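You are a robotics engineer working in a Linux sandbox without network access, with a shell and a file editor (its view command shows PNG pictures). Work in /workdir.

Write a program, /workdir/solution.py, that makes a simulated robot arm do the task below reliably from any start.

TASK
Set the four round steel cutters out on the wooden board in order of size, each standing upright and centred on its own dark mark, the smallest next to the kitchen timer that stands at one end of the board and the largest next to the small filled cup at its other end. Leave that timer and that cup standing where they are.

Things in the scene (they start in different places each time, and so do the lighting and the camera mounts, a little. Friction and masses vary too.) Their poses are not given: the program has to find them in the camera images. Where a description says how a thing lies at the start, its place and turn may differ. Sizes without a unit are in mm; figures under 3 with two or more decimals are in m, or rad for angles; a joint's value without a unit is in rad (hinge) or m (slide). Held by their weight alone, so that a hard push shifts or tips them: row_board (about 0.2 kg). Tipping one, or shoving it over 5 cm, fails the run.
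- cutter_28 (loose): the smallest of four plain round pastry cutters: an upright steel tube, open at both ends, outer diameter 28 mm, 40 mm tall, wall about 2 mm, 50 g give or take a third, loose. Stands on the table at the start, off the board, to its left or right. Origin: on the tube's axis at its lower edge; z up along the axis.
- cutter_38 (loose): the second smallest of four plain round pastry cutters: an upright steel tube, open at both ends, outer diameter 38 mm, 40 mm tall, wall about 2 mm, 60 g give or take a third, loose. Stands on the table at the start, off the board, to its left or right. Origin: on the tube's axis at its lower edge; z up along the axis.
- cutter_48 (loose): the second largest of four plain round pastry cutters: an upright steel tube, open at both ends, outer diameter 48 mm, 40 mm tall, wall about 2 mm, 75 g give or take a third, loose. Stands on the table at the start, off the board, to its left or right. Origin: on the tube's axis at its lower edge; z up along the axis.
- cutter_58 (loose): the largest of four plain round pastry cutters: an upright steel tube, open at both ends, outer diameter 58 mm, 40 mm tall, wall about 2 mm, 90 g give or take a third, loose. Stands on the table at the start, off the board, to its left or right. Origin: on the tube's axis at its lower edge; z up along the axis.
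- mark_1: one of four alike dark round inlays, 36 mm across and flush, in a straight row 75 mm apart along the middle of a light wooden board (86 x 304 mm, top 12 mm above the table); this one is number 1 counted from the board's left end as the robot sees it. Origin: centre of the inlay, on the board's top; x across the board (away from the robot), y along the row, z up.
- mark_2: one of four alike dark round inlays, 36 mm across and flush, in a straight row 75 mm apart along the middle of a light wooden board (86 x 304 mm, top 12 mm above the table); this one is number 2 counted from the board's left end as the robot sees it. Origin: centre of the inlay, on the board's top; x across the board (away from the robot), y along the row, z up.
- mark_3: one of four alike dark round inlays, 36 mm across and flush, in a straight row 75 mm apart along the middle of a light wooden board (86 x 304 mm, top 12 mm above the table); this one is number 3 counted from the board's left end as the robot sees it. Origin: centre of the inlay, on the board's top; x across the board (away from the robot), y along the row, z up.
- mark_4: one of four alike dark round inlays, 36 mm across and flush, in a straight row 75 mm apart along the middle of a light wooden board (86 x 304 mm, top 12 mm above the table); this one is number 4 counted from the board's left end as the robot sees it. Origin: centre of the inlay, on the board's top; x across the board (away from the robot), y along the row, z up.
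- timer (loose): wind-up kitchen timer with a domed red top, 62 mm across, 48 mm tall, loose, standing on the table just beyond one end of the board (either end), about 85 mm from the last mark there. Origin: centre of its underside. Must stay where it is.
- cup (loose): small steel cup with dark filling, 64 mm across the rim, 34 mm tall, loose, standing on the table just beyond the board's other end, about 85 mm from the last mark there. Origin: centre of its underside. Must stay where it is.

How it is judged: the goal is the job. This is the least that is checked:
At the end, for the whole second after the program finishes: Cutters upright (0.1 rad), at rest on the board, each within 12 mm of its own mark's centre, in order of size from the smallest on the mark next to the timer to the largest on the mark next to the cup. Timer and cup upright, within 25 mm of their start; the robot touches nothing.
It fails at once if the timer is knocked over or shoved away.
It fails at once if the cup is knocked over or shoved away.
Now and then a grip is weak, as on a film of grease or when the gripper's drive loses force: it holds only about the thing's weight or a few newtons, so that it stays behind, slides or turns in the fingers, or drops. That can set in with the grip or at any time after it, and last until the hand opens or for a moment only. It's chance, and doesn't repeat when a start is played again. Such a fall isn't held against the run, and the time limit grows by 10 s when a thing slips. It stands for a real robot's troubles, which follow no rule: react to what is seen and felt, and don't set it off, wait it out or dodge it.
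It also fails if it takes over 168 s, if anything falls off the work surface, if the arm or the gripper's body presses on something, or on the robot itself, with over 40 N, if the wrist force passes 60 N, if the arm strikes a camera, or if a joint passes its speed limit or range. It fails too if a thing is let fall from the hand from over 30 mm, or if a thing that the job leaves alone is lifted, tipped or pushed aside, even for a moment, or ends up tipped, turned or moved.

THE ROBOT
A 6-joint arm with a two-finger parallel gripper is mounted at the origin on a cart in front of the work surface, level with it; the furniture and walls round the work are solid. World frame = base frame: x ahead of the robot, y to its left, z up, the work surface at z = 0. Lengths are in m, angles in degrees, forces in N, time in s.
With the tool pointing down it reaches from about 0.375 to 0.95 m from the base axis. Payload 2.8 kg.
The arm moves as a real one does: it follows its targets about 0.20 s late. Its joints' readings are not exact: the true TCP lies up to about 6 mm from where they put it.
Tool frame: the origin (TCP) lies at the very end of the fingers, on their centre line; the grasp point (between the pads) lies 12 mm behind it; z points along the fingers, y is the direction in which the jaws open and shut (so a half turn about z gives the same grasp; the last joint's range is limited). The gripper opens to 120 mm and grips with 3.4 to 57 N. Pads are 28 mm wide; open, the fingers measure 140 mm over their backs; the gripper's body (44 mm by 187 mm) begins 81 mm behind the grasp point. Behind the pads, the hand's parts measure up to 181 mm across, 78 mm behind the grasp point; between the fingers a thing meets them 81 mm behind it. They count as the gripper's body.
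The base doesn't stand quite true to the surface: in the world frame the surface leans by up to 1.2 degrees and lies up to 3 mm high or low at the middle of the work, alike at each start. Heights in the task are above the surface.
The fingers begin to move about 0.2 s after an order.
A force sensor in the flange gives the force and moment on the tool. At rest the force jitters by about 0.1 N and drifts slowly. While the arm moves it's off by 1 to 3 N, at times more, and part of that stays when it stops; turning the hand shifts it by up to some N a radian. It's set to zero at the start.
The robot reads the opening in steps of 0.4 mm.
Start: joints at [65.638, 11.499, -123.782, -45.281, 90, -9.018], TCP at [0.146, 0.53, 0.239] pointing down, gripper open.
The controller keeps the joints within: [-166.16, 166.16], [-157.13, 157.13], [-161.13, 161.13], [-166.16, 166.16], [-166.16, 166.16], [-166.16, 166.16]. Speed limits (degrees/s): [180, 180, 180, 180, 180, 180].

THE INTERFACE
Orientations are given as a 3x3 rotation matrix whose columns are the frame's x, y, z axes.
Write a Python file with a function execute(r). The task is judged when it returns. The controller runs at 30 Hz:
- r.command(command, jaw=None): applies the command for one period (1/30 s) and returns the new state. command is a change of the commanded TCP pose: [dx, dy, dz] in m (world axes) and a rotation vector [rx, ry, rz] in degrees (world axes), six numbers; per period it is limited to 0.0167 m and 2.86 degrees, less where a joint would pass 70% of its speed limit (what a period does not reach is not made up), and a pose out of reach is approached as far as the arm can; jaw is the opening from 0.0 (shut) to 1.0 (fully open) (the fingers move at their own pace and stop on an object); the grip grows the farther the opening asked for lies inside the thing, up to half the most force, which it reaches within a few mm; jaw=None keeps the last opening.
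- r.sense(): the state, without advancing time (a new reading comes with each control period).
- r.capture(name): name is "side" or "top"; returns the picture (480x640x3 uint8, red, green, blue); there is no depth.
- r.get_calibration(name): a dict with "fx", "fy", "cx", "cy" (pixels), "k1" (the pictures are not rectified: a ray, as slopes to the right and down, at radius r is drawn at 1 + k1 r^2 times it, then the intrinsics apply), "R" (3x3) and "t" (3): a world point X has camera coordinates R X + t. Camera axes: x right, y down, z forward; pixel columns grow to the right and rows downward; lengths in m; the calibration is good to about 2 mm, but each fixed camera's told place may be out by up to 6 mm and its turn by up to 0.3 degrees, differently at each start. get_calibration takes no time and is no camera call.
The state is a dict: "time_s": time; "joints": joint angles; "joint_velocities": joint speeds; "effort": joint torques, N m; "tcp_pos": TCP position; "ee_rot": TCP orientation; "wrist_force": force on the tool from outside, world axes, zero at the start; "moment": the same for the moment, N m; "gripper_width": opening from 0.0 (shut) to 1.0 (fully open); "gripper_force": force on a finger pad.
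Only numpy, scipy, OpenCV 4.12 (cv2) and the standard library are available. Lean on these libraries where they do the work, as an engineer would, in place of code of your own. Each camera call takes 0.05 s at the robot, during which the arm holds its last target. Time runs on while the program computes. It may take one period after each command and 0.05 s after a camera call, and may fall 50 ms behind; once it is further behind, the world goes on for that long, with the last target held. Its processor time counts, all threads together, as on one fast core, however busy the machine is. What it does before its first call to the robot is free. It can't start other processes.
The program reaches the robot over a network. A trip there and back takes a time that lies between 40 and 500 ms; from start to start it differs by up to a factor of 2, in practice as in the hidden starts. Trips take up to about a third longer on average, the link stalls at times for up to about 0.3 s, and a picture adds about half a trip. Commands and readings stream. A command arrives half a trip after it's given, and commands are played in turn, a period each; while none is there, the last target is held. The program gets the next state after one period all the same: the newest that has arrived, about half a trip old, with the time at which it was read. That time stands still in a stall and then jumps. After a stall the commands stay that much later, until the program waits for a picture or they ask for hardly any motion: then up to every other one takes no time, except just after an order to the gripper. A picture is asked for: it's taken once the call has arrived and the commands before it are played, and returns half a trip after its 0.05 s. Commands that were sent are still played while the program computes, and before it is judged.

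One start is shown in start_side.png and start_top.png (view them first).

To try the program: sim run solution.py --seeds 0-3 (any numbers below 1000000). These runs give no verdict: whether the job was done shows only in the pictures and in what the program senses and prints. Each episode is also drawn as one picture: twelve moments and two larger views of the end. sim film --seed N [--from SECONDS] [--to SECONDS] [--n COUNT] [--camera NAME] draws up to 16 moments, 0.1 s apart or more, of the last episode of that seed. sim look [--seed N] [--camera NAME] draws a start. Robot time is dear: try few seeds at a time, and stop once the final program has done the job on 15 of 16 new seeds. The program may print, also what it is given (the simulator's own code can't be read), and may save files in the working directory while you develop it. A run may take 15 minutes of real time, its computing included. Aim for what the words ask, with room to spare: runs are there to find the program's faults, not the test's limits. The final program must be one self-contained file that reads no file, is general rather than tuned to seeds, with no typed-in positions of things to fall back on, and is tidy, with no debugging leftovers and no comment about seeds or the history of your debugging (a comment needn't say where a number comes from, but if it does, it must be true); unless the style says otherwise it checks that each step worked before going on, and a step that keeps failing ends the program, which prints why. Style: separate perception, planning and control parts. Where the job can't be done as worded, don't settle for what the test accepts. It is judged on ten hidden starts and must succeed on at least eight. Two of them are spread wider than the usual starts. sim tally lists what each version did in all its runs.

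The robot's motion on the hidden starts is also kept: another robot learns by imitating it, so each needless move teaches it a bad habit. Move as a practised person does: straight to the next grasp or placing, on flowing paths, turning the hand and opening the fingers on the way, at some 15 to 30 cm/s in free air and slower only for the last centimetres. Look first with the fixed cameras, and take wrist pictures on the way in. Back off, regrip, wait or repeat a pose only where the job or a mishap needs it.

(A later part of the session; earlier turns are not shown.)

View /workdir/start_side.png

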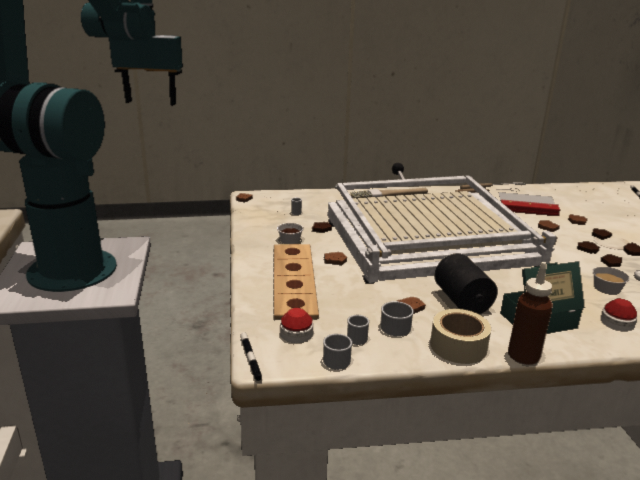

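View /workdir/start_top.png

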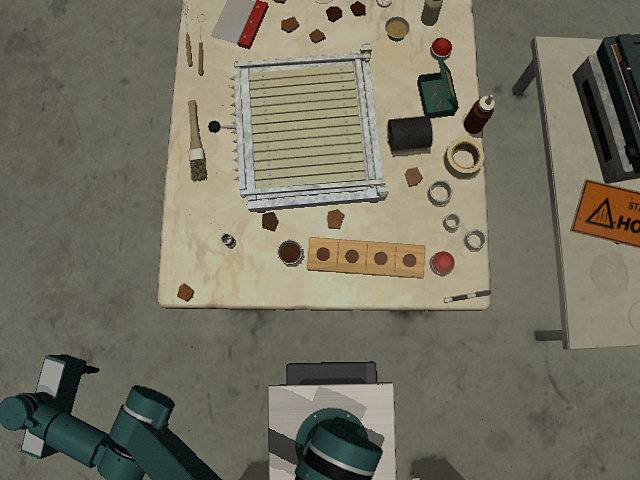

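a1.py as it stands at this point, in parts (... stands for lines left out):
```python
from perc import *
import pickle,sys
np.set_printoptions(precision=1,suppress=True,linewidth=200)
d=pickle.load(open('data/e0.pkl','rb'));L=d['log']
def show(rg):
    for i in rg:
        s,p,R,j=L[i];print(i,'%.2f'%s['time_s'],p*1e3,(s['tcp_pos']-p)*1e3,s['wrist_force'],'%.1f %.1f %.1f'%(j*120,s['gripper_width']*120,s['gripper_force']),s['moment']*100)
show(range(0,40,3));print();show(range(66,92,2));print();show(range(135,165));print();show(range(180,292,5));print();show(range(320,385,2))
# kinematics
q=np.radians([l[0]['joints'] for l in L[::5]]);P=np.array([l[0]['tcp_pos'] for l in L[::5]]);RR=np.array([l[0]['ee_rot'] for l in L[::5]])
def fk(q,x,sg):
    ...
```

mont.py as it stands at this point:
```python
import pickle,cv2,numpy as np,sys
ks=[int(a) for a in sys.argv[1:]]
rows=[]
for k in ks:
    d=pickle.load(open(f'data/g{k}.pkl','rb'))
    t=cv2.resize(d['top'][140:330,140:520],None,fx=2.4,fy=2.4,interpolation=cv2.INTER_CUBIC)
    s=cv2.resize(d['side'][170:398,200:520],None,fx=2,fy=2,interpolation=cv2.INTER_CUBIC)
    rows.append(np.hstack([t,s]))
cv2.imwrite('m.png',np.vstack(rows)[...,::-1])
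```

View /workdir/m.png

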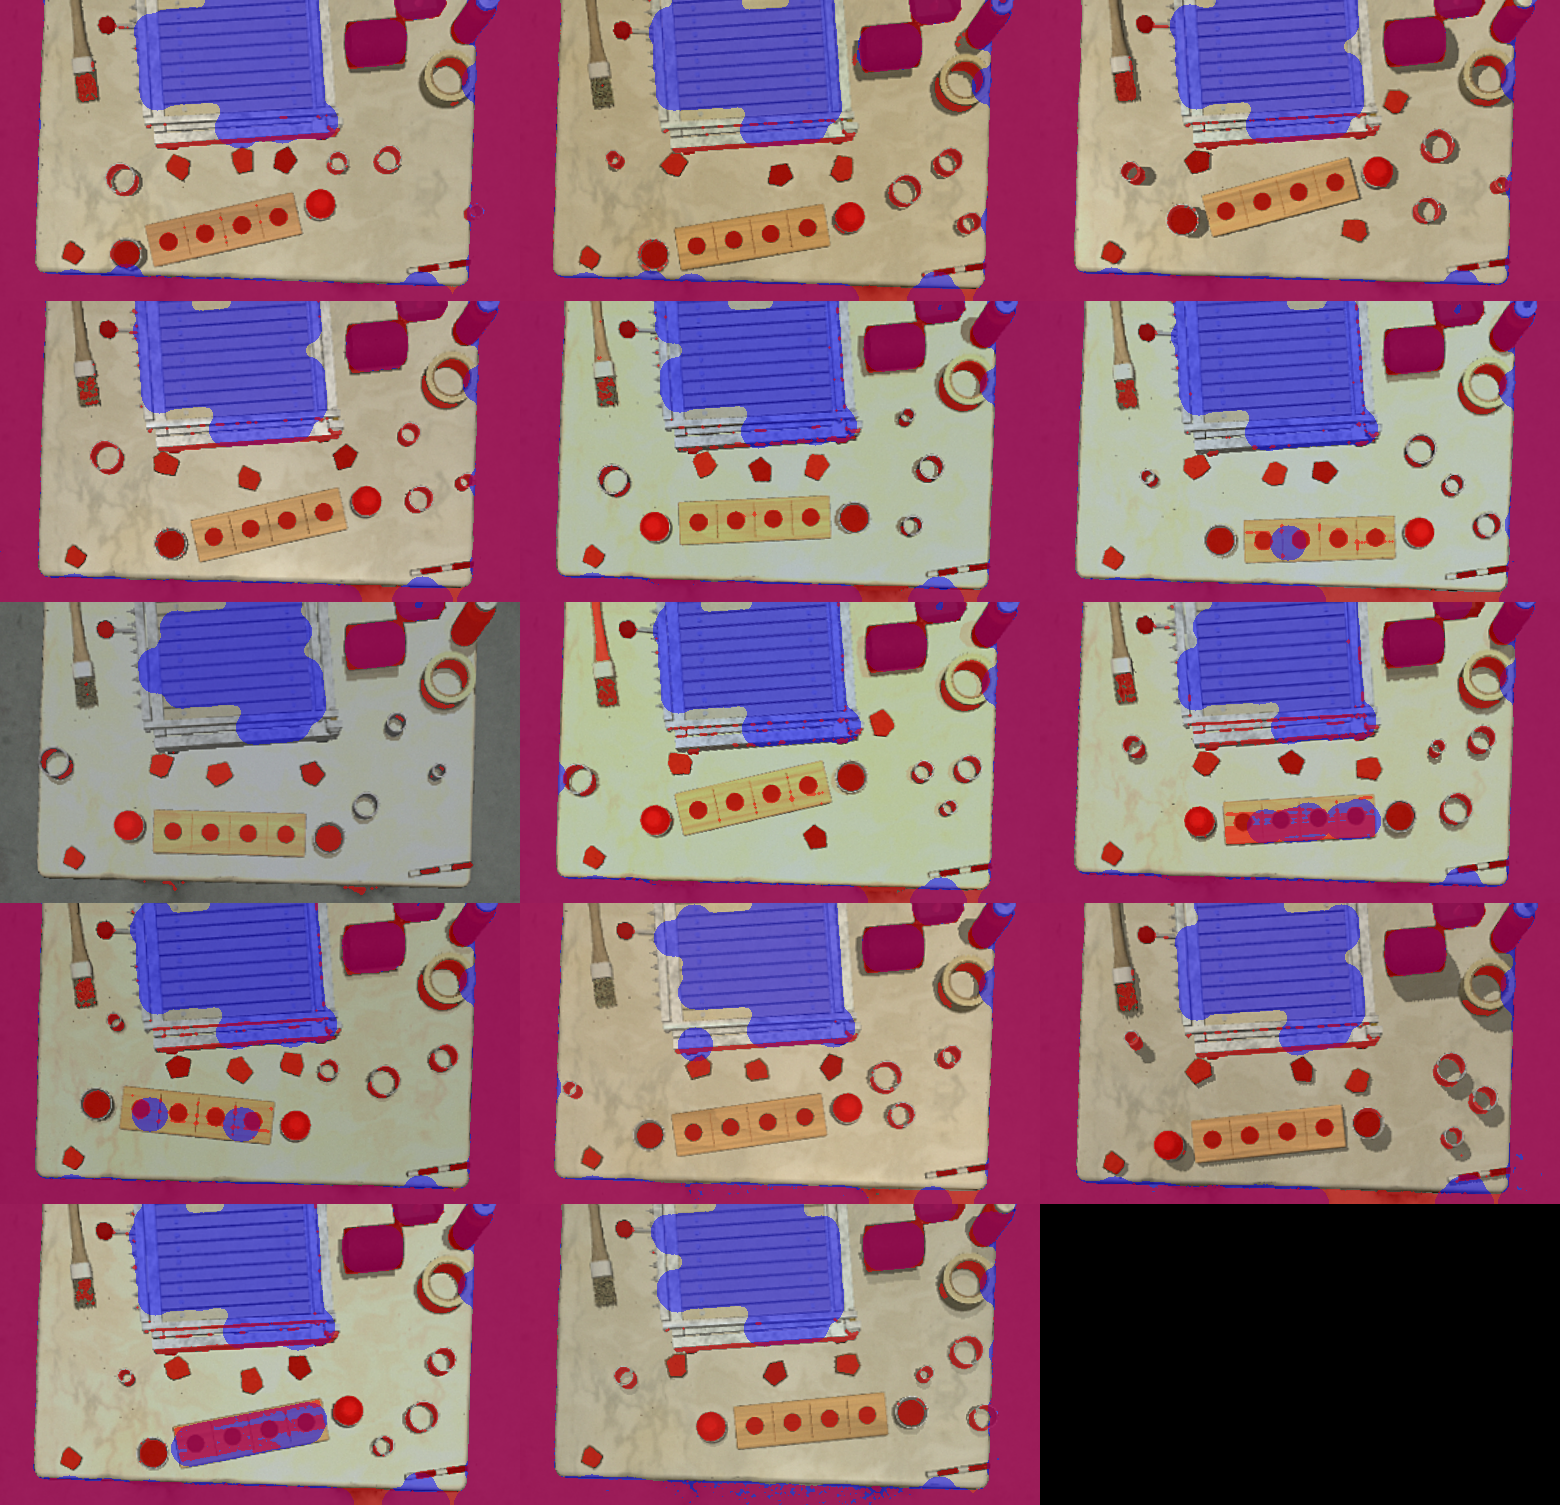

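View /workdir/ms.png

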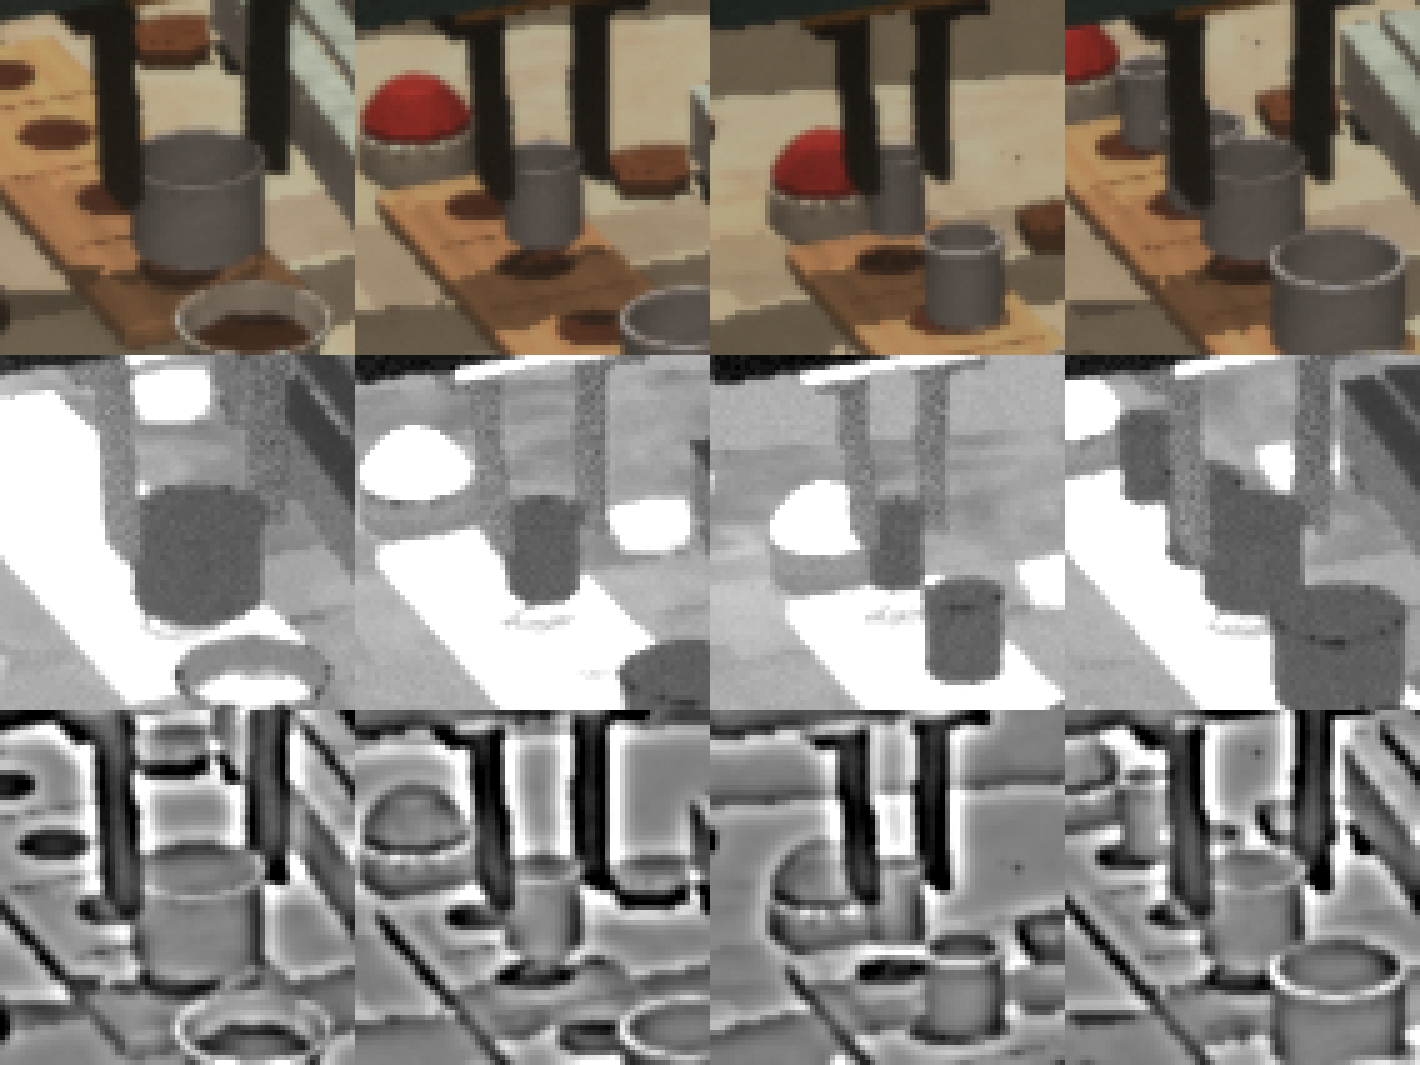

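```bash
cd /workdir; cat > solution.py <<'E'
"""Set four pastry cutters on the board's marks, in order of size from the timer to the cup.

Perception aligns the two fixed cameras on the scene and finds things by matching rendered models.
Planning picks grasps, routes and viewing poses on a height map. Control streams smooth paths and
watches the grip and the wrist force. Positions are in the aligned cameras' frame; the arm's offset
from that frame is measured on the fingers above each mark. Units: m, rad, s, N.
"""
import itertools
from dataclasses import dataclass

import cv2
import numpy as np
from scipy import ndimage, optimize
from scipy.spatial.transform import Rotation, Slerp

# Things
DIAMETERS = (0.028, 0.038, 0.048, 0.058)
HEIGHT, WALL = 0.040, 0.002
BOARD_HALF, BOARD_TOP = np.array([0.152, 0.043]), 0.012
MARK_PITCH, MARK_RADIUS = 0.075, 0.018
END_GAP, END_RADIUS, TIMER_TOP, CUP_TOP = 0.085, 0.034, 0.048, 0.034
LOW_CLUTTER, TALL_CLUTTER = 0.014, 0.090
SURFACE_LEVEL, SURFACE_SLOPE = 0.0014, np.array([0.002, -0.007])
UP = np.array([0.0, 0.0, 1.0])

# Robot
RATE = 30
START_JOINTS = np.radians([65.638, 11.499, -123.782, -45.281, 90, -9.018])
JOINT_LIMITS = np.radians([160, 150, 155, 160, 160, 160])
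SHOULDER, UPPER_ARM, FOREARM, WRIST, WRIST_SIDE, TOOL = 0.3299, 0.4193, 0.369, 0.2, 0.0862, 0.2401
MAX_OPENING, FINGER_HALF, FINGER_THICK, FINGER_LENGTH = 0.120, 0.014, 0.010, 0.090
MIN_REACH = 0.39

# Job
GRASP_HEIGHT = 0.014    # fingertips above the cutter's lower edge
HOVER = 0.020           # cutter above the board when the side camera checks it
CENTRED = 0.007         # a cutter farther than this from its mark is set again
MAX_TRIES = 5


class Mishap(Exception):
    """A step went wrong in a way that another look and another try can mend."""


class GiveUp(Exception):
    """The job can't be continued."""


@dataclass(eq=False)
class Cutter:
    diameter: float
    xy: np.ndarray
    mark: np.ndarray
    floor: float = 0.0          # height of what it rests on
    axis: np.ndarray = None     # direction of its axis while it lies on its side
    tint: float = 0.0           # its colour in the side camera
    tries: int = 0

    @property
    def name(self):
        return f"the {self.diameter * 1000:.0f} mm cutter"

    @property
    def centre(self):
        return above(self.xy, self.floor + (HEIGHT if self.axis is None else self.diameter) / 2)

    @property
    def placed(self):
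        return self.axis is None and norm(self.xy - self.mark) < CENTRED


def norm(v):
    return np.linalg.norm(v, axis=-1)


def above(xy, height):
    """The point(s) at a height above the work surface."""
    xy = np.asarray(xy, float)[..., :2]
    return np.concatenate([xy, (SURFACE_LEVEL + xy @ SURFACE_SLOPE + height)[..., None]], -1)


def pointing_down(yaw):
    return Rotation.from_euler("xz", [np.pi, yaw])


# ---------------------------------------------------------------------------------- perception

CELL = 0.002
GRID = np.stack(np.meshgrid(np.arange(0.30, 0.90, CELL), np.arange(-0.52, 0.52, CELL), indexing="ij"), -1)


def cell(xy):
    """Index into the plan-view grid."""
    ij = np.round((np.asarray(xy)[..., :2] - GRID[0, 0]) / CELL).astype(int)
    return np.clip(ij[..., 0], 0, GRID.shape[0] - 1), np.clip(ij[..., 1], 0, GRID.shape[1] - 1)


class Camera:
    def __init__(self, calibration, correction=np.zeros(6)):
        self.calibration = calibration
        self.focal = np.array([calibration["fx"], calibration["fy"]])
        self.middle = np.array([calibration["cx"], calibration["cy"]])
        self.k1 = calibration["k1"]
        told = np.asarray(calibration["R"])
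        self.place = correction[:3] - told.T @ np.asarray(calibration["t"])
        self.turn = Rotation.from_rotvec(correction[3:]).as_matrix() @ told

    def project(self, points):
        q = (points - self.place) @ self.turn.T
        slope = q[..., :2] / q[..., 2:]
        return slope * (1 + self.k1 * (slope ** 2).sum(-1, keepdims=True)) * self.focal + self.middle

    def locate(self, pixel, height):
        """Where a pixel's ray passes a height above the surface."""
        slope = drawn = (pixel - self.middle) / self.focal
        for _ in range(8):
            slope = drawn / (1 + self.k1 * slope @ slope)
        ray = np.append(slope, 1) @ self.turn
        rise = above(self.place, height)[2] - self.place[2]
        return self.place[:2] + ray[:2] * rise / (ray[2] - ray[:2] @ SURFACE_SLOPE)

    def displacement(self, point, pixels, direction):
        """How far a point has moved along a direction, and up, if its image moved by some pixels."""
        here = self.project(point)
        slopes = [(self.project(point + 1e-3 * d) - here) / 1e-3 for d in (direction, UP)]
        return np.linalg.solve(np.transpose(slopes), pixels)

    def plan_view(self, image, height):
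        return cv2.remap(image, self.project(above(GRID, height)).astype(np.float32), None, cv2.INTER_LINEAR)


class View:
    """A picture, with its colours taken relative to the table's."""

    def __init__(self, camera, image, table_colour=None):
        self.camera = camera
        colour = np.log(image.astype(np.float32) + 20)
        if table_colour is None:
            middle = GRID[40:170:4, 80:-80:4].reshape(1, -1, 2)
            pixels = camera.project(above(middle, 0)).astype(np.float32)
            table_colour = np.median(cv2.remap(colour, pixels, None, cv2.INTER_NEAREST)[0], 0)
        self.table_colour = table_colour
        red, green, blue = cv2.split(colour - table_colour)
        self.light = 0.6 * red + 0.4 * green
        self.redness = red - green
        self.warmth = red - blue
        self.grey_detail = detail(self.light * np.clip((0.3 - self.redness) / 0.15, 0, 1))


def detail(image):
    return cv2.GaussianBlur(image, (0, 0), 0.6) - cv2.GaussianBlur(image, (0, 0), 2.5)


class Sketch:
    """A small supersampled canvas round some points, for drawing what a camera should see."""
    SCALE, BORDER, CROP = 4, 7, 4

    def __init__(self, camera, points):
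        self.camera = camera
        pixels = camera.project(np.reshape(points, (-1, 3)))
        self.corner = np.floor(pixels.min(0)).astype(int) - self.BORDER
        self.size = np.ceil(pixels.max(0)).astype(int) + self.BORDER + 1 - self.corner

    def hull(self, points):
        fine = (self.camera.project(np.reshape(points, (-1, 3))) - self.corner + 0.5) * self.SCALE - 0.5
        outline = cv2.convexHull(np.round(fine * 16).astype(np.int32))
        return cv2.fillConvexPoly(np.zeros(self.size[::-1] * self.SCALE, np.float32), outline, 1, shift=4)

    def match(self, drawing, image_detail, reach):
        """Correlation of a drawing with a picture, for shifts of up to `reach` pixels."""
        template = detail(cv2.resize(drawing, tuple(self.size), interpolation=cv2.INTER_AREA))
        template = template[self.CROP:-self.CROP, self.CROP:-self.CROP]
        size = self.size - 2 * self.CROP + 2 * np.asarray(reach)
        patch = cv2.getRectSubPix(image_detail, tuple(size), tuple(self.corner + (self.size - 1) / 2))
        return cv2.matchTemplate(patch, template, cv2.TM_CCOEFF_NORMED)


def peak(scores):
    """Sub-pixel place of the best score, as (columns, rows) from the middle, and that score."""
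    i, j = np.add(np.unravel_index(scores[1:-1, 1:-1].argmax(), np.subtract(scores.shape, 2)), 1)
    vertex = [np.clip((a - c) / 2 / min(a - 2 * b + c, -1e-6), -1, 1)
              for a, b, c in (scores[i, j - 1:j + 2], scores[i - 1:i + 2, j])]
    return np.add((j, i), vertex) - np.array(scores.shape[::-1]) // 2, float(scores[i, j])


def circle(centre, axis, radius):
    u = np.cross(axis, [0.3, 0.5, 0.7])
    u /= norm(u)
    angles = np.linspace(0, 2 * np.pi, 32, endpoint=False)[:, None]
    return centre + radius * (np.cos(angles) * u + np.sin(angles) * np.cross(axis, u))


def draw_tube(camera, centre, axis, diameter):
    """A sketch with the masks of a tube's steel and of its nearer rim."""
    axis = axis * np.copysign(1, axis @ (camera.place - centre))
    near, near_hole, far, far_hole = (circle(centre + end * axis, axis, diameter / 2 - inset)
                                      for end in (HEIGHT / 2, -HEIGHT / 2) for inset in (0, WALL))
    sketch = Sketch(camera, [near, far])
    mouth = sketch.hull(near_hole)
    return sketch, sketch.hull([near, far]) - mouth * sketch.hull(far_hole), sketch.hull(near) - mouth


def match_tube(view, centre, axis, diameter, reach):
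    """Cutters show as dark walls with a light rim."""
    sketch, steel, rim = draw_tube(view.camera, centre, axis, diameter)
    return sketch.match(0.9 * rim - steel, view.grey_detail, reach)


def fit_tube(view, xy, height, diameter, reach, axis=UP):
    """Best place near xy for a tube whose centre is at a given height, and how well it matches."""
    for pixels in (reach, 2):
        centre = above(xy, height)
        shift, score = peak(match_tube(view, centre, axis, diameter, pixels))
        xy = view.camera.locate(view.camera.project(centre) + shift, height)
    return xy, score


def tube_scores(view, diameter, height, wanted, axis=UP, tile=60):
    """Plan-view map of how well a tube matches, over the wanted cells."""
    scores = np.zeros(wanted.shape, np.float32)
    for i, j in itertools.product(*(range(0, n, tile) for n in wanted.shape)):
        part = np.s_[i:i + tile, j:j + tile]
        if wanted[part].any():
            centre = above(GRID[part].mean((0, 1)), height)
            shifts = view.camera.project(above(GRID[part], height)) - view.camera.project(centre)
            reach = np.abs(shifts).max((0, 1)).astype(int) + 2
            scores[part] = cv2.remap(match_tube(view, centre, axis, diameter, reach),
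                                     (shifts + reach).astype(np.float32), None, cv2.INTER_LINEAR)
    return scores * wanted


def best_cell(scores):
    return GRID[np.unravel_index(scores.argmax(), scores.shape)]


def mark_scores(view):
    """Plan-view map of how well a dark disc matches on the board's top."""
    n = 13
    disc = np.clip(np.hypot(*np.mgrid[-n:n + 1, -n:n + 1]) - MARK_RADIUS / CELL + 0.5, 0, 1)
    plan = np.pad(view.camera.plan_view(view.light, BOARD_TOP), n, mode="edge")
    return cv2.matchTemplate(plan, disc.astype(np.float32), cv2.TM_CCOEFF_NORMED)


def fit_mark(scores, xy, reach):
    i, j = cell(xy)
    shift, score = peak(cv2.getRectSubPix(scores, (2 * reach + 1,) * 2, (float(j), float(i))))
    return GRID[i, j] + shift[::-1] * CELL, score


def find_marks(top):
    """The four marks, starting at the timer's end."""
    scores = mark_scores(top)
    spots = GRID[(scores == ndimage.maximum_filter(scores, 11)) & (scores > 0.6)]
    rows = [[fit_mark(scores, xy, 2) for xy in np.linspace(a, b, 4)]
            for a, b in itertools.combinations(spots, 2) if abs(norm(a - b) - 3 * MARK_PITCH) < 0.008]
    weakest = [min(score for _, score in row) for row in rows]
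    if max(weakest, default=0) < 0.6:
        raise GiveUp("the row of four marks isn't seen")
    marks = np.array([xy for xy, _ in rows[np.argmax(weakest)]])
    red_light = top.camera.plan_view(top.light + 1.4 * top.redness, CUP_TOP)
    first, last = (np.median(red_light[norm(GRID - end) < 0.018]) for end in row_ends(marks))
    if abs(first - last) < 0.15:
        raise GiveUp("the timer can't be told from the cup")
    return marks if first > last else marks[::-1]


def row_ends(marks):
    step = END_GAP * (marks[3] - marks[0]) / norm(marks[3] - marks[0])
    return marks[0] - step, marks[3] + step


def align_cameras(cameras, sightings):
    """Correct both cameras, within their stated errors, so that they agree on some points.

    A sighting is a point's height and its xy as each camera has it.
    """
    heights = np.array([s[0] for s in sightings])
    seen = np.array([s[1:] for s in sightings])
    pixels = [camera.project(above(seen[:, k], heights)) for k, camera in enumerate(cameras)]
    spread = np.repeat([0.003, np.radians(0.15)], 3)

    def corrected(x):
        return [Camera(c.calibration, x[6 * k:6 * k + 6] * spread) for k, c in enumerate(cameras)]

    def residuals(x):
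        points = above(seen[:, 0] + 1e-3 * x[12:].reshape(-1, 2), heights)
        errors = np.ravel([c.project(points) - p for c, p in zip(corrected(x), pixels)]) / 0.25
        return np.r_[x[:12], errors / (1 + errors ** 2 / 4) ** 0.25]

    return corrected(optimize.least_squares(residuals, np.zeros(12 + 2 * len(seen)), ftol=1e-4).x)


def morph(mask, operation, size):
    kernel = cv2.getStructuringElement(cv2.MORPH_ELLIPSE, (int(size / CELL) | 1,) * 2)
    return cv2.morphologyEx(mask.astype(np.uint8), operation, kernel) > 0


def convex_hulls(mask):
    outlines, _ = cv2.findContours(mask.astype(np.uint8), cv2.RETR_EXTERNAL, cv2.CHAIN_APPROX_SIMPLE)
    return [cv2.fillConvexPoly(np.zeros(mask.shape, np.uint8), cv2.convexHull(o), 1) > 0 for o in outlines]


def finger_boxes(position, orientation, opening):
    corners = np.array(list(itertools.product((-FINGER_HALF, FINGER_HALF),
                                              (opening / 2, opening / 2 + FINGER_THICK), (0, -0.055))))
    return [position + orientation.apply(corners * [1, side, 1]) for side in (1, -1)]


class Scene:
    """What the cameras have shown of the table."""

    def __init__(self, top, side):
        marks = find_marks(top)
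        self.set_row(marks)
        places = self.find_cutters(top, side)
        side_marks = mark_scores(side)
        fits = [(BOARD_TOP, xy, *fit_mark(side_marks, xy, 18)) for xy in marks]
        fits += [(HEIGHT / 2, xy, *fit_tube(side, xy, HEIGHT / 2, d, 9)) for xy, d in zip(places, DIAMETERS)]
        sightings = [fit[:3] for fit in fits if fit[3] > (0.85 if fit[0] == BOARD_TOP else 0.6)]
        if len(sightings) < 3:
            raise GiveUp("the side camera doesn't confirm what the top camera sees")
        told = top.camera
        top.camera, side.camera = align_cameras([top.camera, side.camera], sightings)
        self.first_top, self.first_side = top, side

        def aligned(xy, height):
            return top.camera.locate(told.project(above(xy, height)), height)

        self.set_row(np.array([aligned(xy, BOARD_TOP) for xy in marks]))
        self.cutters = [Cutter(d, aligned(xy, HEIGHT / 2), mark)
                        for d, xy, mark in zip(DIAMETERS, places, self.marks)]
        for cutter in self.cutters:
            u, v = np.round(side.camera.project(cutter.centre)).astype(int)
            cutter.tint = float(np.median(side.warmth[v - 6:v + 5, u - 3:u + 4]))
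        self.map_clutter(top)

    def set_row(self, marks):
        self.marks = marks
        self.timer, self.cup = row_ends(marks)
        along = (marks[3] - marks[0]) / norm(marks[3] - marks[0])
        self.row_yaw = np.arctan2(along[1], along[0]) % np.pi
        local = (GRID - marks.mean(0)) @ np.array([along, [-along[1], along[0]]]).T
        self.off_board = (np.abs(local) - BOARD_HALF).max(-1)
        self.off_ends = np.minimum(norm(GRID - self.timer), norm(GRID - self.cup)) - END_RADIUS

    def find_cutters(self, top, side):
        """Each cutter's place in the top view; the best matches claim their places first."""
        free = (self.off_board > 0.005) & (self.off_ends > 0.005)
        maps = {}
        for d in DIAMETERS:
            from_top = tube_scores(top, d, HEIGHT / 2, free)
            likely = morph(from_top > 0.45, cv2.MORPH_DILATE, 0.01)
            nearby = ndimage.maximum_filter(likely, (17, 35))
            from_side = ndimage.maximum_filter(tube_scores(side, d, HEIGHT / 2, nearby), (17, 35))
            maps[d] = (from_top + 0.5 * from_side) * likely
        places = {}
        while maps:
            d = max(maps, key=lambda d: (maps[d] * free).max())
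            places[d], score = fit_tube(top, best_cell(maps.pop(d) * free), HEIGHT / 2, d, 3)
            if score < 0.5:
                raise GiveUp(f"the {d * 1000:.0f} mm cutter isn't seen")
            free &= norm(GRID - places[d]) > d / 2 + 0.012
        return [places[d] for d in DIAMETERS]

    def map_clutter(self, top):
        """Outline the table and the other things on it; large ones count as tall, small ones as low."""
        light, redness = (top.camera.plan_view(cv2.GaussianBlur(a, (0, 0), 0.7), LOW_CLUTTER)
                          for a in (top.light, top.redness))
        self.table = max(convex_hulls(morph(light > -0.22, cv2.MORPH_OPEN, 0.008)), key=np.sum)
        known = (self.off_board < 0.006) | (self.off_ends < 0.008)
        for cutter in self.cutters:
            seen_at = top.camera.locate(top.camera.project(cutter.centre), LOW_CLUTTER)
            known |= norm(GRID - seen_at) < cutter.diameter / 2 + 0.014
        unknown = morph(self.table, cv2.MORPH_ERODE, 0.02) & ~known
        brown = morph((redness > 0.2) & unknown, cv2.MORPH_OPEN, 0.008)
        dark = morph((light < -0.8) & unknown, cv2.MORPH_OPEN, 0.006)
        lines = (cv2.morphologyEx(light, cv2.MORPH_BLACKHAT, np.ones((5, 5))) > 0.07) & unknown
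        busy = (lines | dark) & ~morph(brown, cv2.MORPH_DILATE, 0.02)
        large = morph(morph(busy, cv2.MORPH_CLOSE, 0.04), cv2.MORPH_OPEN, 0.04)
        self.clutter = LOW_CLUTTER * (brown | dark)
        for blob in convex_hulls(large):
            if blob.sum() * CELL ** 2 > 0.005:
                self.clutter[blob & ~known] = TALL_CLUTTER

    def heights(self, without=None):
        """Plan-view map of how high things stand."""
        heights = np.maximum(self.clutter, BOARD_TOP * (self.off_board < 0))
        things = [(self.timer, END_RADIUS, TIMER_TOP), (self.cup, END_RADIUS, CUP_TOP)]
        for c in self.cutters:
            if c is not without:
                things.append((c.xy, c.diameter / 2, c.floor + HEIGHT) if c.axis is None else
                              (c.xy, np.hypot(c.diameter, HEIGHT) / 2, c.floor + c.diameter))
        for xy, radius, top in sorted(things, key=lambda thing: thing[2]):
            cv2.circle(heights, tuple(int(k) for k in cell(xy)[::-1]), round(radius / CELL), top, -1)
        return heights

    def overlaps_other(self, cutter, xy, slack=0.008):
        return any(norm(xy - c.xy) < (cutter.diameter + c.diameter) / 2 - slack
                   for c in self.cutters if c is not cutter)

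    def confirm(self, cutter, view, reach, least):
        """Update a standing cutter's place if a view shows it near where it should be."""
        xy, score = fit_tube(view, cutter.xy, cutter.floor + HEIGHT / 2, cutter.diameter, reach)
        if cutter.axis is not None or score < least or self.overlaps_other(cutter, xy):
            return False
        cutter.xy = xy
        return True

    def search(self, cutter, top, visible, others):
        """Look for a stray cutter, standing or lying, where the top view has changed."""
        change = top.camera.plan_view(self.first_top.light - top.light, HEIGHT / 2)
        wanted = morph(morph(np.abs(change) > 0.3, cv2.MORPH_OPEN, 0.004), cv2.MORPH_DILATE, cutter.diameter)
        wanted |= norm(GRID - cutter.xy) < 0.02
        wanted &= visible & self.table & (self.off_ends > 0) & (self.clutter < TALL_CLUTTER)
        for c in others:
            wanted &= norm(GRID - c.xy) > c.diameter / 2 + 0.008
        d = cutter.diameter

        def attempt(axis, height, xy):
            floor = BOARD_TOP * (self.off_board[cell(xy)] < 0)
            return *fit_tube(top, xy, floor + height, d, 3, axis), floor

        def lying(yaw, xy=None):
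            axis = np.array([np.cos(yaw), np.sin(yaw), 0])
            if xy is None:
                xy = best_cell(tube_scores(top, d, d / 2, wanted, axis))
            return *attempt(axis, d / 2, xy), axis, yaw

        if not wanted.any():
            return False
        found = *attempt(UP, HEIGHT / 2, best_cell(tube_scores(top, d, HEIGHT / 2, wanted))), None
        if found[1] < 0.7:
            rough = max((lying(yaw) for yaw in np.radians(range(0, 180, 15))), key=lambda f: f[1])
            fine = max((lying(rough[4] + t, rough[0]) for t in np.radians(range(-9, 10, 3))), key=lambda f: f[1])
            found = max(found, fine[:4], key=lambda f: f[1])
        if found[1] < 0.55:
            return False
        cutter.xy, _, cutter.floor, cutter.axis = found
        return True


def see_fingers(side, position, orientation, opening):
    """How far the fingers are from where the arm has them, along their opening; None if unseen."""
    boxes = finger_boxes(position, orientation, opening)
    sketch = Sketch(side.camera, boxes)
    darkness = detail(np.clip(-side.light - 0.7, 0, 0.5))
    shift, score = peak(sketch.match(np.maximum(*map(sketch.hull, boxes)), darkness, 10))
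    return side.camera.displacement(position, shift, orientation.apply([0, 1, 0]))[0] if score > 0.45 else None


def see_held(side, cutter, centre, position, orientation):
    """How far a held cutter is from `centre`, along the fingers' opening and up; None if unseen."""
    steel = np.clip(1.3 - (side.warmth - cutter.tint) / max(-cutter.tint, 0.08) * 1.5, 0, 1)
    steel *= np.clip((side.light + 1.3) / 0.2, 0, 1)
    nearer = min(finger_boxes(position, orientation, cutter.diameter), key=lambda b: norm(b.mean(0) - side.camera.place))
    best, best_score = None, 0.4
    for drop in np.arange(-0.008, 0.026, 0.004):
        sketch, body, rim = draw_tube(side.camera, centre - drop * UP, UP, cutter.diameter)
        shown = 1 - sketch.hull(nearer)
        shift, score = peak(0.7 * sketch.match(body * shown, detail(steel), (3, 2)) +
                            0.3 * sketch.match(0.5 * rim * shown - body * shown - 2 * (1 - shown), side.grey_detail, (3, 2)))
        if score > best_score:
            best = side.camera.displacement(centre, shift, orientation.apply([0, 1, 0])) - [0, drop]
            best_score = score
    return best


# ------------------------------------------------------------------------------------ planning

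FLANGE = Rotation.from_matrix([[0, 0, 1], [0, -1, 0], [1, 0, 0]]) * Rotation.from_euler("z", np.pi)


def arm_frames(q):
    """Shoulder, elbow, two wrist points and TCP, and the tool's orientation."""
    upper, fore, wrist = (Rotation.from_euler("yz", [pitch, q[0]]) for pitch in np.cumsum([q[1], -q[2], q[3]]))
    tool = wrist * Rotation.from_euler("z", q[4] - np.pi / 2) * FLANGE * Rotation.from_euler("z", q[5])
    links = [SHOULDER * UP, upper.apply(UPPER_ARM * UP), fore.apply(FOREARM * UP),
             wrist.apply([0, WRIST_SIDE, WRIST]), tool.apply(TOOL * UP)]
    return np.cumsum(links, 0), tool


def joints_for(position, orientation):
    """Joint angles for a pose, elbow up; None if it is out of reach or near a joint's limit."""
    approach = orientation.apply(UP)
    x, y, z = position - TOOL * approach
    radius = np.sqrt(max(x * x + y * y - WRIST_SIDE ** 2, 0))
    q1 = np.arctan2(y, x) - np.arctan2(WRIST_SIDE, radius)
    ax, ay, az = Rotation.from_euler("z", -q1).apply(approach)
    pitch, roll = np.arctan2(-az, ax), np.arcsin(ay)
    out, up = radius - WRIST * np.sin(pitch), z - WRIST * np.cos(pitch) - SHOULDER
    cosine = (out ** 2 + up ** 2 - UPPER_ARM ** 2 - FOREARM ** 2) / (2 * UPPER_ARM * FOREARM)
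    if abs(cosine) > 0.98 or out < 0.17:
        return None
    bend = np.arccos(cosine)
    q2 = np.arctan2(out, up) - np.arctan2(FOREARM * np.sin(bend), UPPER_ARM + FOREARM * cosine)
    flange = Rotation.from_euler("zyz", [roll, pitch, q1]) * FLANGE
    q = np.array([q1, q2, -bend, pitch - q2 - bend, roll + np.pi / 2, (flange.inv() * orientation).as_rotvec()[2]])
    return q if (np.abs(q) < JOINT_LIMITS).all() else None


def arm_hides(camera, q, points):
    """Which points the arm hides from a camera, with the arm taken as a chain of balls."""
    (shoulder, elbow, wrist, head, tcp), tool = arm_frames(q)
    aside = 0.10 * np.array([-np.sin(q[0]), np.cos(q[0]), 0])
    palm, across = tcp - tool.apply(0.125 * UP), tool.apply([0, 0.07, 0])
    limbs = [(shoulder + aside, elbow + aside, 0.065), (elbow + aside, elbow - 0.3 * aside, 0.07), (elbow, wrist, 0.055),
             (wrist + aside, head, 0.05), (head, tcp, 0.045), (palm - across, palm + across, 0.045)]
    rays = points - camera.place
    rays = rays / norm(rays)[..., None]
    hidden = np.zeros(rays.shape[:-1], bool)
    for a, b, radius in limbs:
        balls = np.linspace(a, b, 9) - camera.place
        hidden |= (rays @ balls.T > np.sqrt(norm(balls) ** 2 - radius ** 2)).any(-1)
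    return hidden


def viewing_pose(camera, start, places, yaw):
    """The nearest hand pose that leaves the surroundings of some places open to a camera."""
    points = np.vstack([circle(above(xy, HEIGHT / 2), UP, 0.04)[::4] for xy in places])
    options = []
    for bearing, radius in itertools.product(np.radians(range(-55, 80, 6)), (0.41, 0.47)):
        position = np.array([radius * np.cos(bearing), radius * np.sin(bearing), 0.12])
        orientation = pointing_down(min(yaw, bearing + np.radians(140)))
        q = joints_for(position, orientation)
        if q is not None:
            options.append((arm_hides(camera, q, points).sum() + norm(position - start), position, orientation))
    return min(options, key=lambda option: option[0])[1:]


@dataclass
class Grasp:
    cutter: Cutter
    position: np.ndarray
    orientation: Rotation
    opening: float
    cost: float


def distance_to(mask):
    return cv2.distanceTransform((~mask).astype(np.uint8), cv2.DIST_L2, 5) * CELL


def plan_grasp(scene, cutter, hand_error):
    """The grasp nearest to the placing direction that leaves room on both sides of the fingers."""
    heights = scene.heights(without=cutter)
    near_board = scene.off_board[cell(cutter.xy)] < cutter.diameter / 2 + 0.025
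    tip = max(cutter.floor + GRASP_HEIGHT, (BOARD_TOP + 0.008) * near_board)
    room = np.minimum(distance_to(heights > tip + 0.002), distance_to(heights > tip - 0.003) + 0.008)
    position = above(cutter.xy, tip)
    gaps = np.arange(0.006, 0.019, 0.002)
    outline = np.array(list(itertools.product((-FINGER_HALF, 0, FINGER_HALF), (0, FINGER_THICK))))
    finger = outline + np.outer(cutter.diameter / 2 + gaps, [0, 1])[:, None]
    fingers = np.concatenate([finger, -finger], 1)
    options = []
    for turn in np.radians(range(-100, 71, 10)):
        orientation = pointing_down(scene.row_yaw + turn)
        if joints_for(position, orientation) is not None:
            axes = orientation.as_matrix()[:2, :2]
            slack = np.minimum(gaps, room[cell(cutter.xy + fingers @ axes.T)].min(1))
            needed = 0.005 + 3 * norm(hand_error * axes[:, 1])
            costs = np.maximum(needed - slack, 0) / 0.003 + abs(turn) + 10 * np.abs(gaps - needed - 0.002)
            options.append(Grasp(cutter, position, orientation, cutter.diameter + 2 * gaps[costs.argmin()], costs.min()))
    if not options:
        raise GiveUp(f"{cutter.name} is out of reach")
    return min(options, key=lambda grasp: grasp.cost)


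def next_grasp(scene, todo, hand, hand_error):
    """Prefer cutters that are near and easy to grasp, and fill the row towards the side camera."""
    free = [c for c in todo if not scene.overlaps_other(c, c.mark, slack=-0.004)]
    if not free:
        raise GiveUp("the cutters stand on each other's marks")
    return min((plan_grasp(scene, c, hand_error) for c in free),
               key=lambda g: g.cost + 2 * norm(g.position - hand) - 4 * g.cutter.mark[1])


@dataclass
class Waypoint:
    position: np.ndarray
    orientation: Rotation
    speed: float
    opening: float = None


def plan_route(scene, start, goal, opening, carried=None, approach=0.04):
    """Waypoints up from the start pose, over or round things, and down to the goal pose.

    A carried cutter gets room to slide in the fingers, and is taken round things that it
    could fall on where that costs little.
    """
    (p0, r0), (p1, r1) = start, goal
    heights = scene.heights(without=carried)
    s = np.linspace(0, 1, 40)
    turns = Slerp([0, 1], Rotation.concatenate([r0, r1]))(s)
    half = np.array([max(FINGER_HALF, carried.diameter / 2 if carried else 0), opening / 2 + FINGER_THICK]) + 0.010
    footprint = np.array(list(itertools.product(np.linspace(-1, 1, 5), np.linspace(-1, 1, 7), [0]))) * [*half, 0]
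    footprint = np.einsum("sij,kj->ski", turns.as_matrix(), footprint)[..., :2]
    chord = (p1 - p0)[:2]
    bows = np.array(list(itertools.product(np.linspace(-0.4, 0.4, 9), repeat=2)))
    bow = bows @ [3 * s * (1 - s) ** 2, 3 * s ** 2 * (1 - s)]
    paths = p0[:2] + s[:, None] * chord + bow[..., None] * [-chord[1], chord[0]]
    under = cell(paths[:, :, None] + footprint)
    tops = heights[under].max(-1)
    cruise = np.maximum(tops + (HEIGHT + 0.006 if carried else 0.018), 0.055)
    risk = 50.0 * (norm(paths) < min(MIN_REACH, norm(p0[:2]), norm(p1[:2])) - 0.002)
    if carried:
        risk += 0.8 * (heights[under] > LOW_CLUTTER).mean(-1) ** 0.5 + 3 * (~scene.table[under]).mean(-1)
    steps = norm(np.diff(paths, axis=1))
    best = np.argmin((steps * (1 + risk[:, 1:])).sum(1) + 1.5 * cruise.max(1) + 0.03 * norm(bows))

    z = above(paths[best], ndimage.maximum_filter1d(cruise[best], 5))[:, 2]
    z[0], z[-1] = max(z[0], p0[2]), max(z[-1], p1[2] + approach)
    for i, j in itertools.combinations(range(len(s)), 2):
        if j - i > 1 and i in (0, z.argmax()) or j in (z.argmax(), len(s) - 1):
            z[i:j + 1] = np.maximum(z[i:j + 1], np.linspace(z[i], z[j], j - i + 1))
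    z += 0.04 * norm(chord) * np.sin(np.pi * s)
    route = [Waypoint(np.append(xy, zk), turns[k], 0.28 if k else 0.16, None if carried or k < 6 else opening)
             for k, (xy, zk) in enumerate(zip(paths[best], z))]
    if approach:
        route += [Waypoint(p1 + 0.012 * UP, r1, 0.14), Waypoint(p1, r1, 0.06)]
    return route


def timed(position, orientation, route, smoothing):
    """One (position, orientation, opening) per control period, with the corners rounded."""
    positions = np.array([position] + [w.position for w in route])
    turns = Rotation.concatenate([orientation] + [w.orientation for w in route])
    durations = np.maximum(norm(np.diff(positions, axis=0)) / [w.speed for w in route],
                           (turns[1:] * turns[:-1].inv()).magnitude() / np.radians(65))
    times = np.r_[0, np.cumsum(durations + 1e-4)]
    window = np.hanning(int(smoothing * RATE) | 1)
    half = len(window) // 2
    ticks = np.clip(np.arange(2 - half, np.ceil(times[-1] * RATE) + half) / RATE, 0, times[-1])
    samples = np.c_[np.transpose([np.interp(ticks, times, p) for p in positions.T]), ticks]
    samples = ndimage.convolve1d(samples, window / window.sum(), axis=0, mode="nearest")
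    orientations = Slerp(times, turns)(np.clip(samples[:, 3], 0, times[-1]))
    openings = [route[k].opening for k in np.searchsorted(times[1:-1], ticks)]
    return zip(samples[:, :3], orientations, openings)


# ------------------------------------------------------------------------------------- control

class Arm:
    SQUEEZE = 0.010     # how far inside a cutter the jaws are sent
    TOUCH, BUMP = 3.5, 15.0
    STIFFNESS = 5000.0  # N/m against the board

    def __init__(self, robot):
        self.robot = robot
        self.state = robot.sense()
        points, self.orientation = arm_frames(START_JOINTS)
        self.position = points[-1]
        self.velocity = np.zeros(3)
        self.offset = np.zeros(3)   # cameras' frame minus the arm's own
        self.opening = MAX_OPENING

    @property
    def pose(self):
        return self.position, self.orientation

    @property
    def sensed(self):
        return self.state["tcp_pos"] + self.offset

    @property
    def width(self):
        return self.state["gripper_width"] * MAX_OPENING

    def correct(self, shift):
        self.offset = self.offset + shift
        self.position = self.position + shift

    def capture(self, name):
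        image = self.robot.capture(name)
        self.state = self.robot.sense()
        return image

    def step(self, position, orientation, opening=None):
        turn = (orientation * self.orientation.inv()).as_rotvec(degrees=True)
        self.velocity = position - self.position
        self.opening = self.opening if opening is None else min(opening, MAX_OPENING)
        self.state = self.robot.command(np.r_[self.velocity, turn], self.opening / MAX_OPENING)
        self.position, self.orientation = position, orientation

    def wait_for(self, condition, seconds):
        for _ in range(round(seconds * RATE)):
            if condition():
                return True
            self.step(*self.pose)
        return condition()

    def follow(self, route, holding=None, until=None, smoothing=0.5):
        """Run a route, stopping on a bump, on losing the cutter held, or when `until` is met."""
        force = self.state["wrist_force"]
        trail = [self.pose]
        for sample in timed(*self.pose, route, smoothing):
            self.step(*sample)
            trail.append(self.pose)
            if until and until():
                return
            if norm(self.state["wrist_force"] - force) > self.BUMP:
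                self.back_off(trail)
                raise Mishap("the hand bumped into something")
            if holding and self.lost(holding):
                self.brake()
                raise Mishap(f"{holding.name} slipped out")

    def brake(self):
        for velocity in np.linspace(self.velocity, 0, 7)[1:]:
            self.step(self.position + velocity, self.orientation)

    def back_off(self, trail):
        """Retrace a trail to 2 cm before the place where the hand is now."""
        away = norm(np.array([position for position, _ in trail]) - self.sensed)
        before = np.flatnonzero(away[:away.argmin() + 1] > 0.02)
        for pose in trail[before[-1] if len(before) else 0:-1][::-1]:
            self.step(*pose)

    def lost(self, cutter):
        return self.width < cutter.diameter - 0.006

    def grip(self, cutter):
        self.opening = cutter.diameter - self.SQUEEZE
        self.wait_for(lambda: self.lost(cutter) or (self.state["gripper_force"] > 1 and
                                                    self.width < cutter.diameter + 0.003), 1.5)
        if abs(self.width - cutter.diameter) > 0.004:
            self.release(self.width + 0.02)
            raise Mishap(f"the fingers missed {cutter.name}")

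    def release(self, opening):
        width, self.opening = self.width, min(opening, MAX_OPENING)
        if not self.wait_for(lambda: self.width > min(width + 0.004, self.opening - 0.001), 2.5):
            raise GiveUp("the gripper doesn't open")

    def set_down(self, cutter, goal, doubt):
        """Lower the held cutter until it touches; `goal` is where that should be, to within `doubt`."""
        rest = self.state["wrist_force"][2]

        def touching():
            return self.state["wrist_force"][2] - rest > self.TOUCH

        aim = goal + (doubt - 0.0015) * UP
        line_up = np.append(goal[:2], min(aim[2] + 0.008, self.position[2]))
        self.follow([Waypoint(line_up, self.orientation, 0.07), Waypoint(aim, self.orientation, 0.035)],
                    cutter, touching, smoothing=0.3)
        if not doubt:
            self.wait_for(lambda: touching() or self.sensed[2] < aim[2] + 0.0005, 1.0)
        while not touching() and self.position[2] > goal[2] - doubt - 0.008 and not self.lost(cutter):
            self.step(self.position - 0.006 / RATE * UP, self.orientation)
        if self.lost(cutter):
            raise Mishap(f"{cutter.name} slipped out")
        touched = touching()
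        relief = self.sensed[2] - self.position[2] - self.TOUCH / self.STIFFNESS
        for _ in range(3 * (touched and relief > 0.001)):
            self.step(self.position + relief / 3 * UP, self.orientation)
        return touched


# ----------------------------------------------------------------------------------------- job

class Job:
    def __init__(self, robot):
        self.arm = Arm(robot)
        images = [self.arm.capture(name) for name in ("top", "side")]
        self.scene = Scene(*(View(Camera(robot.get_calibration(name)), image)
                             for name, image in zip(("top", "side"), images)))
        self.hand_error = np.array([0.004, 0.004])

    def look(self, name):
        first = self.scene.first_top if name == "top" else self.scene.first_side
        return View(first.camera, self.arm.capture(name), first.table_colour)

    def run(self):
        while todo := [c for c in self.scene.cutters if not c.placed]:
            cutter = next((c for c in todo if c.axis is not None), None)
            grasp = None if cutter else next_grasp(self.scene, todo, self.arm.position, self.hand_error)
            cutter = cutter or grasp.cutter
            cutter.tries += 1
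            if cutter.tries > MAX_TRIES:
                raise GiveUp(f"{cutter.name} isn't on its mark after {MAX_TRIES} tries")
            try:
                if grasp:
                    self.pick(grasp)
                    touched = self.place(grasp)
                    if len(todo) == 1 or not touched:
                        self.survey([c.xy for c in self.scene.cutters if c.placed])
                else:
                    self.stand_up(cutter)
            except Mishap as mishap:
                print(f"{self.arm.state['time_s']:.1f} s: {mishap}")
                self.recover(cutter)

    def move(self, goal, opening, approach=0.04):
        self.arm.follow(plan_route(self.scene, self.arm.pose, goal, opening, approach=approach))

    def pick(self, grasp):
        self.move((grasp.position, grasp.orientation), grasp.opening)
        self.arm.grip(grasp.cutter)

    def place(self, grasp):
        """Carry a cutter to its mark and set it down there; tells whether it was felt to touch."""
        arm, cutter = self.arm, grasp.cutter
        orientation = pointing_down(self.scene.row_yaw)
        across = orientation.apply([0, 1, 0])
        target = above(cutter.mark, BOARD_TOP + HEIGHT / 2)
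        picked_at = arm.position - arm.offset

        def in_hand():
            held = grasp.orientation.inv().apply(cutter.centre - picked_at - arm.offset)
            return orientation.apply(held * [1, 0, 1])

        hover = target - in_hand() + HOVER * UP
        arm.follow(plan_route(self.scene, arm.pose, (hover, orientation), cutter.diameter, cutter, 0.02), cutter)
        side = self.look("side")
        if arm.lost(cutter):
            raise Mishap(f"{cutter.name} slipped out")
        shift = see_fingers(side, arm.sensed, orientation, arm.width)
        if shift is not None:
            arm.correct(shift * across)
            self.hand_error[0] = 0.002
        aside, sag, doubt = 0.0, -0.008, 0.010
        if (seen := see_held(side, cutter, arm.sensed + in_hand(), arm.sensed, orientation)) is not None:
            aside = np.clip(seen[0], -0.003, 0.003)
            sag, doubt = (seen[1], 0.005) if abs(seen[1]) > 0.004 else (0.0, 0.0)
        touched = arm.set_down(cutter, target - in_hand() - aside * across - sag * UP, doubt)
        arm.release(cutter.diameter + 0.018)
        cutter.xy, cutter.floor = cutter.mark, BOARD_TOP
        return touched

    def stand_up(self, cutter):
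        raise GiveUp(f"{cutter.name} lies on its side")

    def recover(self, cutter):
        """Let go safely of what is still held, and find the cutter again."""
        arm = self.arm
        if arm.opening < cutter.diameter and not arm.lost(cutter):
            raise GiveUp(f"the way is blocked while carrying {cutter.name}")
        lost_at = arm.sensed[:2]
        side = self.look("side")
        in_sight = not arm_hides(side.camera, np.radians(arm.state["joints"]), cutter.centre)
        if not (in_sight and self.scene.confirm(cutter, side, 8, 0.65)):
            self.survey([cutter.xy, lost_at], stray=cutter)

    def survey(self, places, stray=None):
        """Move aside and check the cutters from above, searching for any that aren't where expected."""
        scene, arm = self.scene, self.arm
        camera = scene.first_top.camera
        missing = [stray] if stray else []
        for _ in range(3):
            self.move(viewing_pose(camera, arm.position, places, scene.row_yaw), arm.opening, approach=0)
            top = self.look("top")
            hidden = arm_hides(camera, np.radians(arm.state["joints"]), above(GRID[::4, ::4], HEIGHT / 2))
            visible = cv2.resize(hidden.astype(np.uint8), GRID.shape[1::-1]) == 0
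            clear = distance_to(~visible) > 0.025
            missing += [c for c in scene.cutters
                        if c not in missing and clear[cell(c.xy)] and not scene.confirm(c, top, 4, 0.5)]
            for cutter in list(missing):
                if scene.search(cutter, top, visible, [c for c in scene.cutters if c not in missing]):
                    missing.remove(cutter)
            if not missing:
                return
            places = GRID[~clear & scene.table & (scene.clutter < TALL_CLUTTER)][::200]
            if not len(places):
                break
        raise GiveUp(f"{missing[0].name} can't be found")


def execute(r):
    try:
        job = Job(r)
        job.run()
    except (GiveUp, Mishap) as reason:
        print(f"Stopped: {reason}.")
    else:
        errors = ", ".join(f"{norm(c.xy - c.mark) * 1000:.1f}" for c in job.scene.cutters)
        print(f"Done: the cutters are seen {errors} mm from their marks.")
E
cat > rec_tail.py <<'E'

import pickle as _pk, os as _os, time as _t
_exec=execute
def _wrap(name):
    f=globals()[name]
    def g(*a,**k):
        o=f(*a,**k); _D['calls'].append((name,len(_D['pics']),o)); print('  ',name,None if o is None else np.round(np.array(o)*1e3,1)); return o
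    globals()[name]=g
_D={}
_wrap('see_fingers');_wrap('see_held')
_sd=Arm.set_down
def _set_down(self,c,goal,doubt,*a,**k):
    n=len(_D['log']);f0=self.state['wrist_force'][2];o=_sd(self,c,goal,doubt,*a,**k)
    print('   set_down',c.name,'t %.1f'%self.state['time_s'],o,'n',len(_D['log'])-n,'dz %.1f'%((self.sensed[2]-goal[2])*1e3),'F %.1f'%(self.state['wrist_force'][2]-f0),'from',np.round(c.xy*1e3),'to',np.round(c.mark*1e3));return o
Arm.set_down=_set_down
_sh=see_held
def see_held(side,c,centre,pos,ori):
    _D['held'].append((len(_D['pics'])-1,c.diameter,centre,pos,ori.as_matrix()));return _sh(side,c,centre,pos,ori)
class _Rec:
    def __init__(s,r):s.r=r
    def sense(s):return s.r.sense()
    def get_calibration(s,n):return s.r.get_calibration(n)
    def command(s,c,jaw=None):
        st=s.r.command(c,jaw);_D['log'].append((st,np.array(c),jaw));return st
    def capture(s,n):
        im=s.r.capture(n);_D['pics'].append((n,im,s.r.sense(),len(_D['log'])));return im
def execute(r):
    _D.update(log=[],pics=[],calls=[],held=[],cal={n:r.get_calibration(n) for n in('top','side')})
    try:_exec(_Rec(r))
    finally:
        name='r%05d'%int(abs(_D['cal']['top']['t'][0])*1e7%1e5)
        _pk.dump(_D,open(f'/workdir/data/{name}.pkl','wb'));print(name)
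E
cat > t2.py <<'E'
from solution import *
import pickle,time,glob
np.set_printoptions(precision=1,suppress=True,linewidth=200)
d=pickle.load(open('data/e0.pkl','rb'))
for l in d['log'][::400]:
    s=l[0];q=np.radians(s['joints']);p,R=arm_frames(q);print(np.abs(p[-1]-s['tcp_pos']).max(),np.abs(R.as_matrix()-s['ee_rot']).max(),joints_for(p[-1],R) is not None and np.abs(joints_for(p[-1],R)-q).max())
t=[]
for k in range(14):
    d=pickle.load(open(f'data/g{k}.pkl','rb'));t0=time.process_time()
    T,S=(View(Camera(d[n+'_cal']),d[n]) for n in('top','side'));sc=Scene(T,S);t1=time.process_time()
    print(k,'%.2f'%(t1-t0),[(c.xy*1e3,round(c.tint,2),round(fit_tube(T,c.xy,.02,c.diameter,2)[1],2),(fit_tube(S,c.xy,.02,c.diameter,2)[0]-c.xy)*1e3) for c in sc.cutters])
    v=T.camera.plan_view(d['top'],.014);h=sc.heights()
    v[h>.08]=v[h>.08]//2+np.uint8([0,0,127]);m=(h>.013)&(h<.08);v[m]=v[m]//2+np.uint8([127,0,0]);v[~sc.table]//=3
    p,R=arm_frames(START_JOINTS);pose=(p[-1],R);todo=list(sc.cutters);he=np.array([.004,.004]);out=[]
    pt=lambda x:tuple(int(a) for a in cell(x)[::-1])
    while todo:
        t1=time.process_time()
        g=next_grasp(sc,todo,pose[0],he);c=g.cutter;r1=plan_route(sc,pose,(g.position,g.orientation),g.opening);t2=time.process_time()
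        pose=(above(c.mark,.046),pointing_down(sc.row_yaw));r2=plan_route(sc,(g.position,g.orientation),pose,c.diameter,c,.02)
        for r,col in((r1,(255,255,255)),(r2,(0,160,0))):cv2.polylines(v,[np.array([pt(w.position) for w in r])],False,col)
        for b in finger_boxes(g.position,g.orientation,g.opening):cv2.fillConvexPoly(v,cv2.convexHull(np.array([pt(x) for x in b])),(0,0,0))
        out.append('%d c%.1f o%d z%d/%d %.2fs'%(c.diameter*1e3,g.cost,(g.opening-c.diameter)*500,max(w.position[2] for w in r1)*1e3,max(w.position[2] for w in r2)*1e3,t2-t1))
        c.xy,c.floor=c.mark,.012;todo.remove(c);he[0]=.002
    t1=time.process_time();print('   ',out,viewing_pose(T.camera,pose[0],sc.marks,sc.row_yaw)[0]*1e3,time.process_time()-t1)
    t.append(v[::-1,::-1,::-1])
t.append(t[0]*0)
cv2.imwrite('m.png',np.vstack([np.hstack(t[i:i+3]) for i in range(0,15,3)]))
E
OMP_NUM_THREADS=1 python3 t2.py | sed 's/array//g'
```

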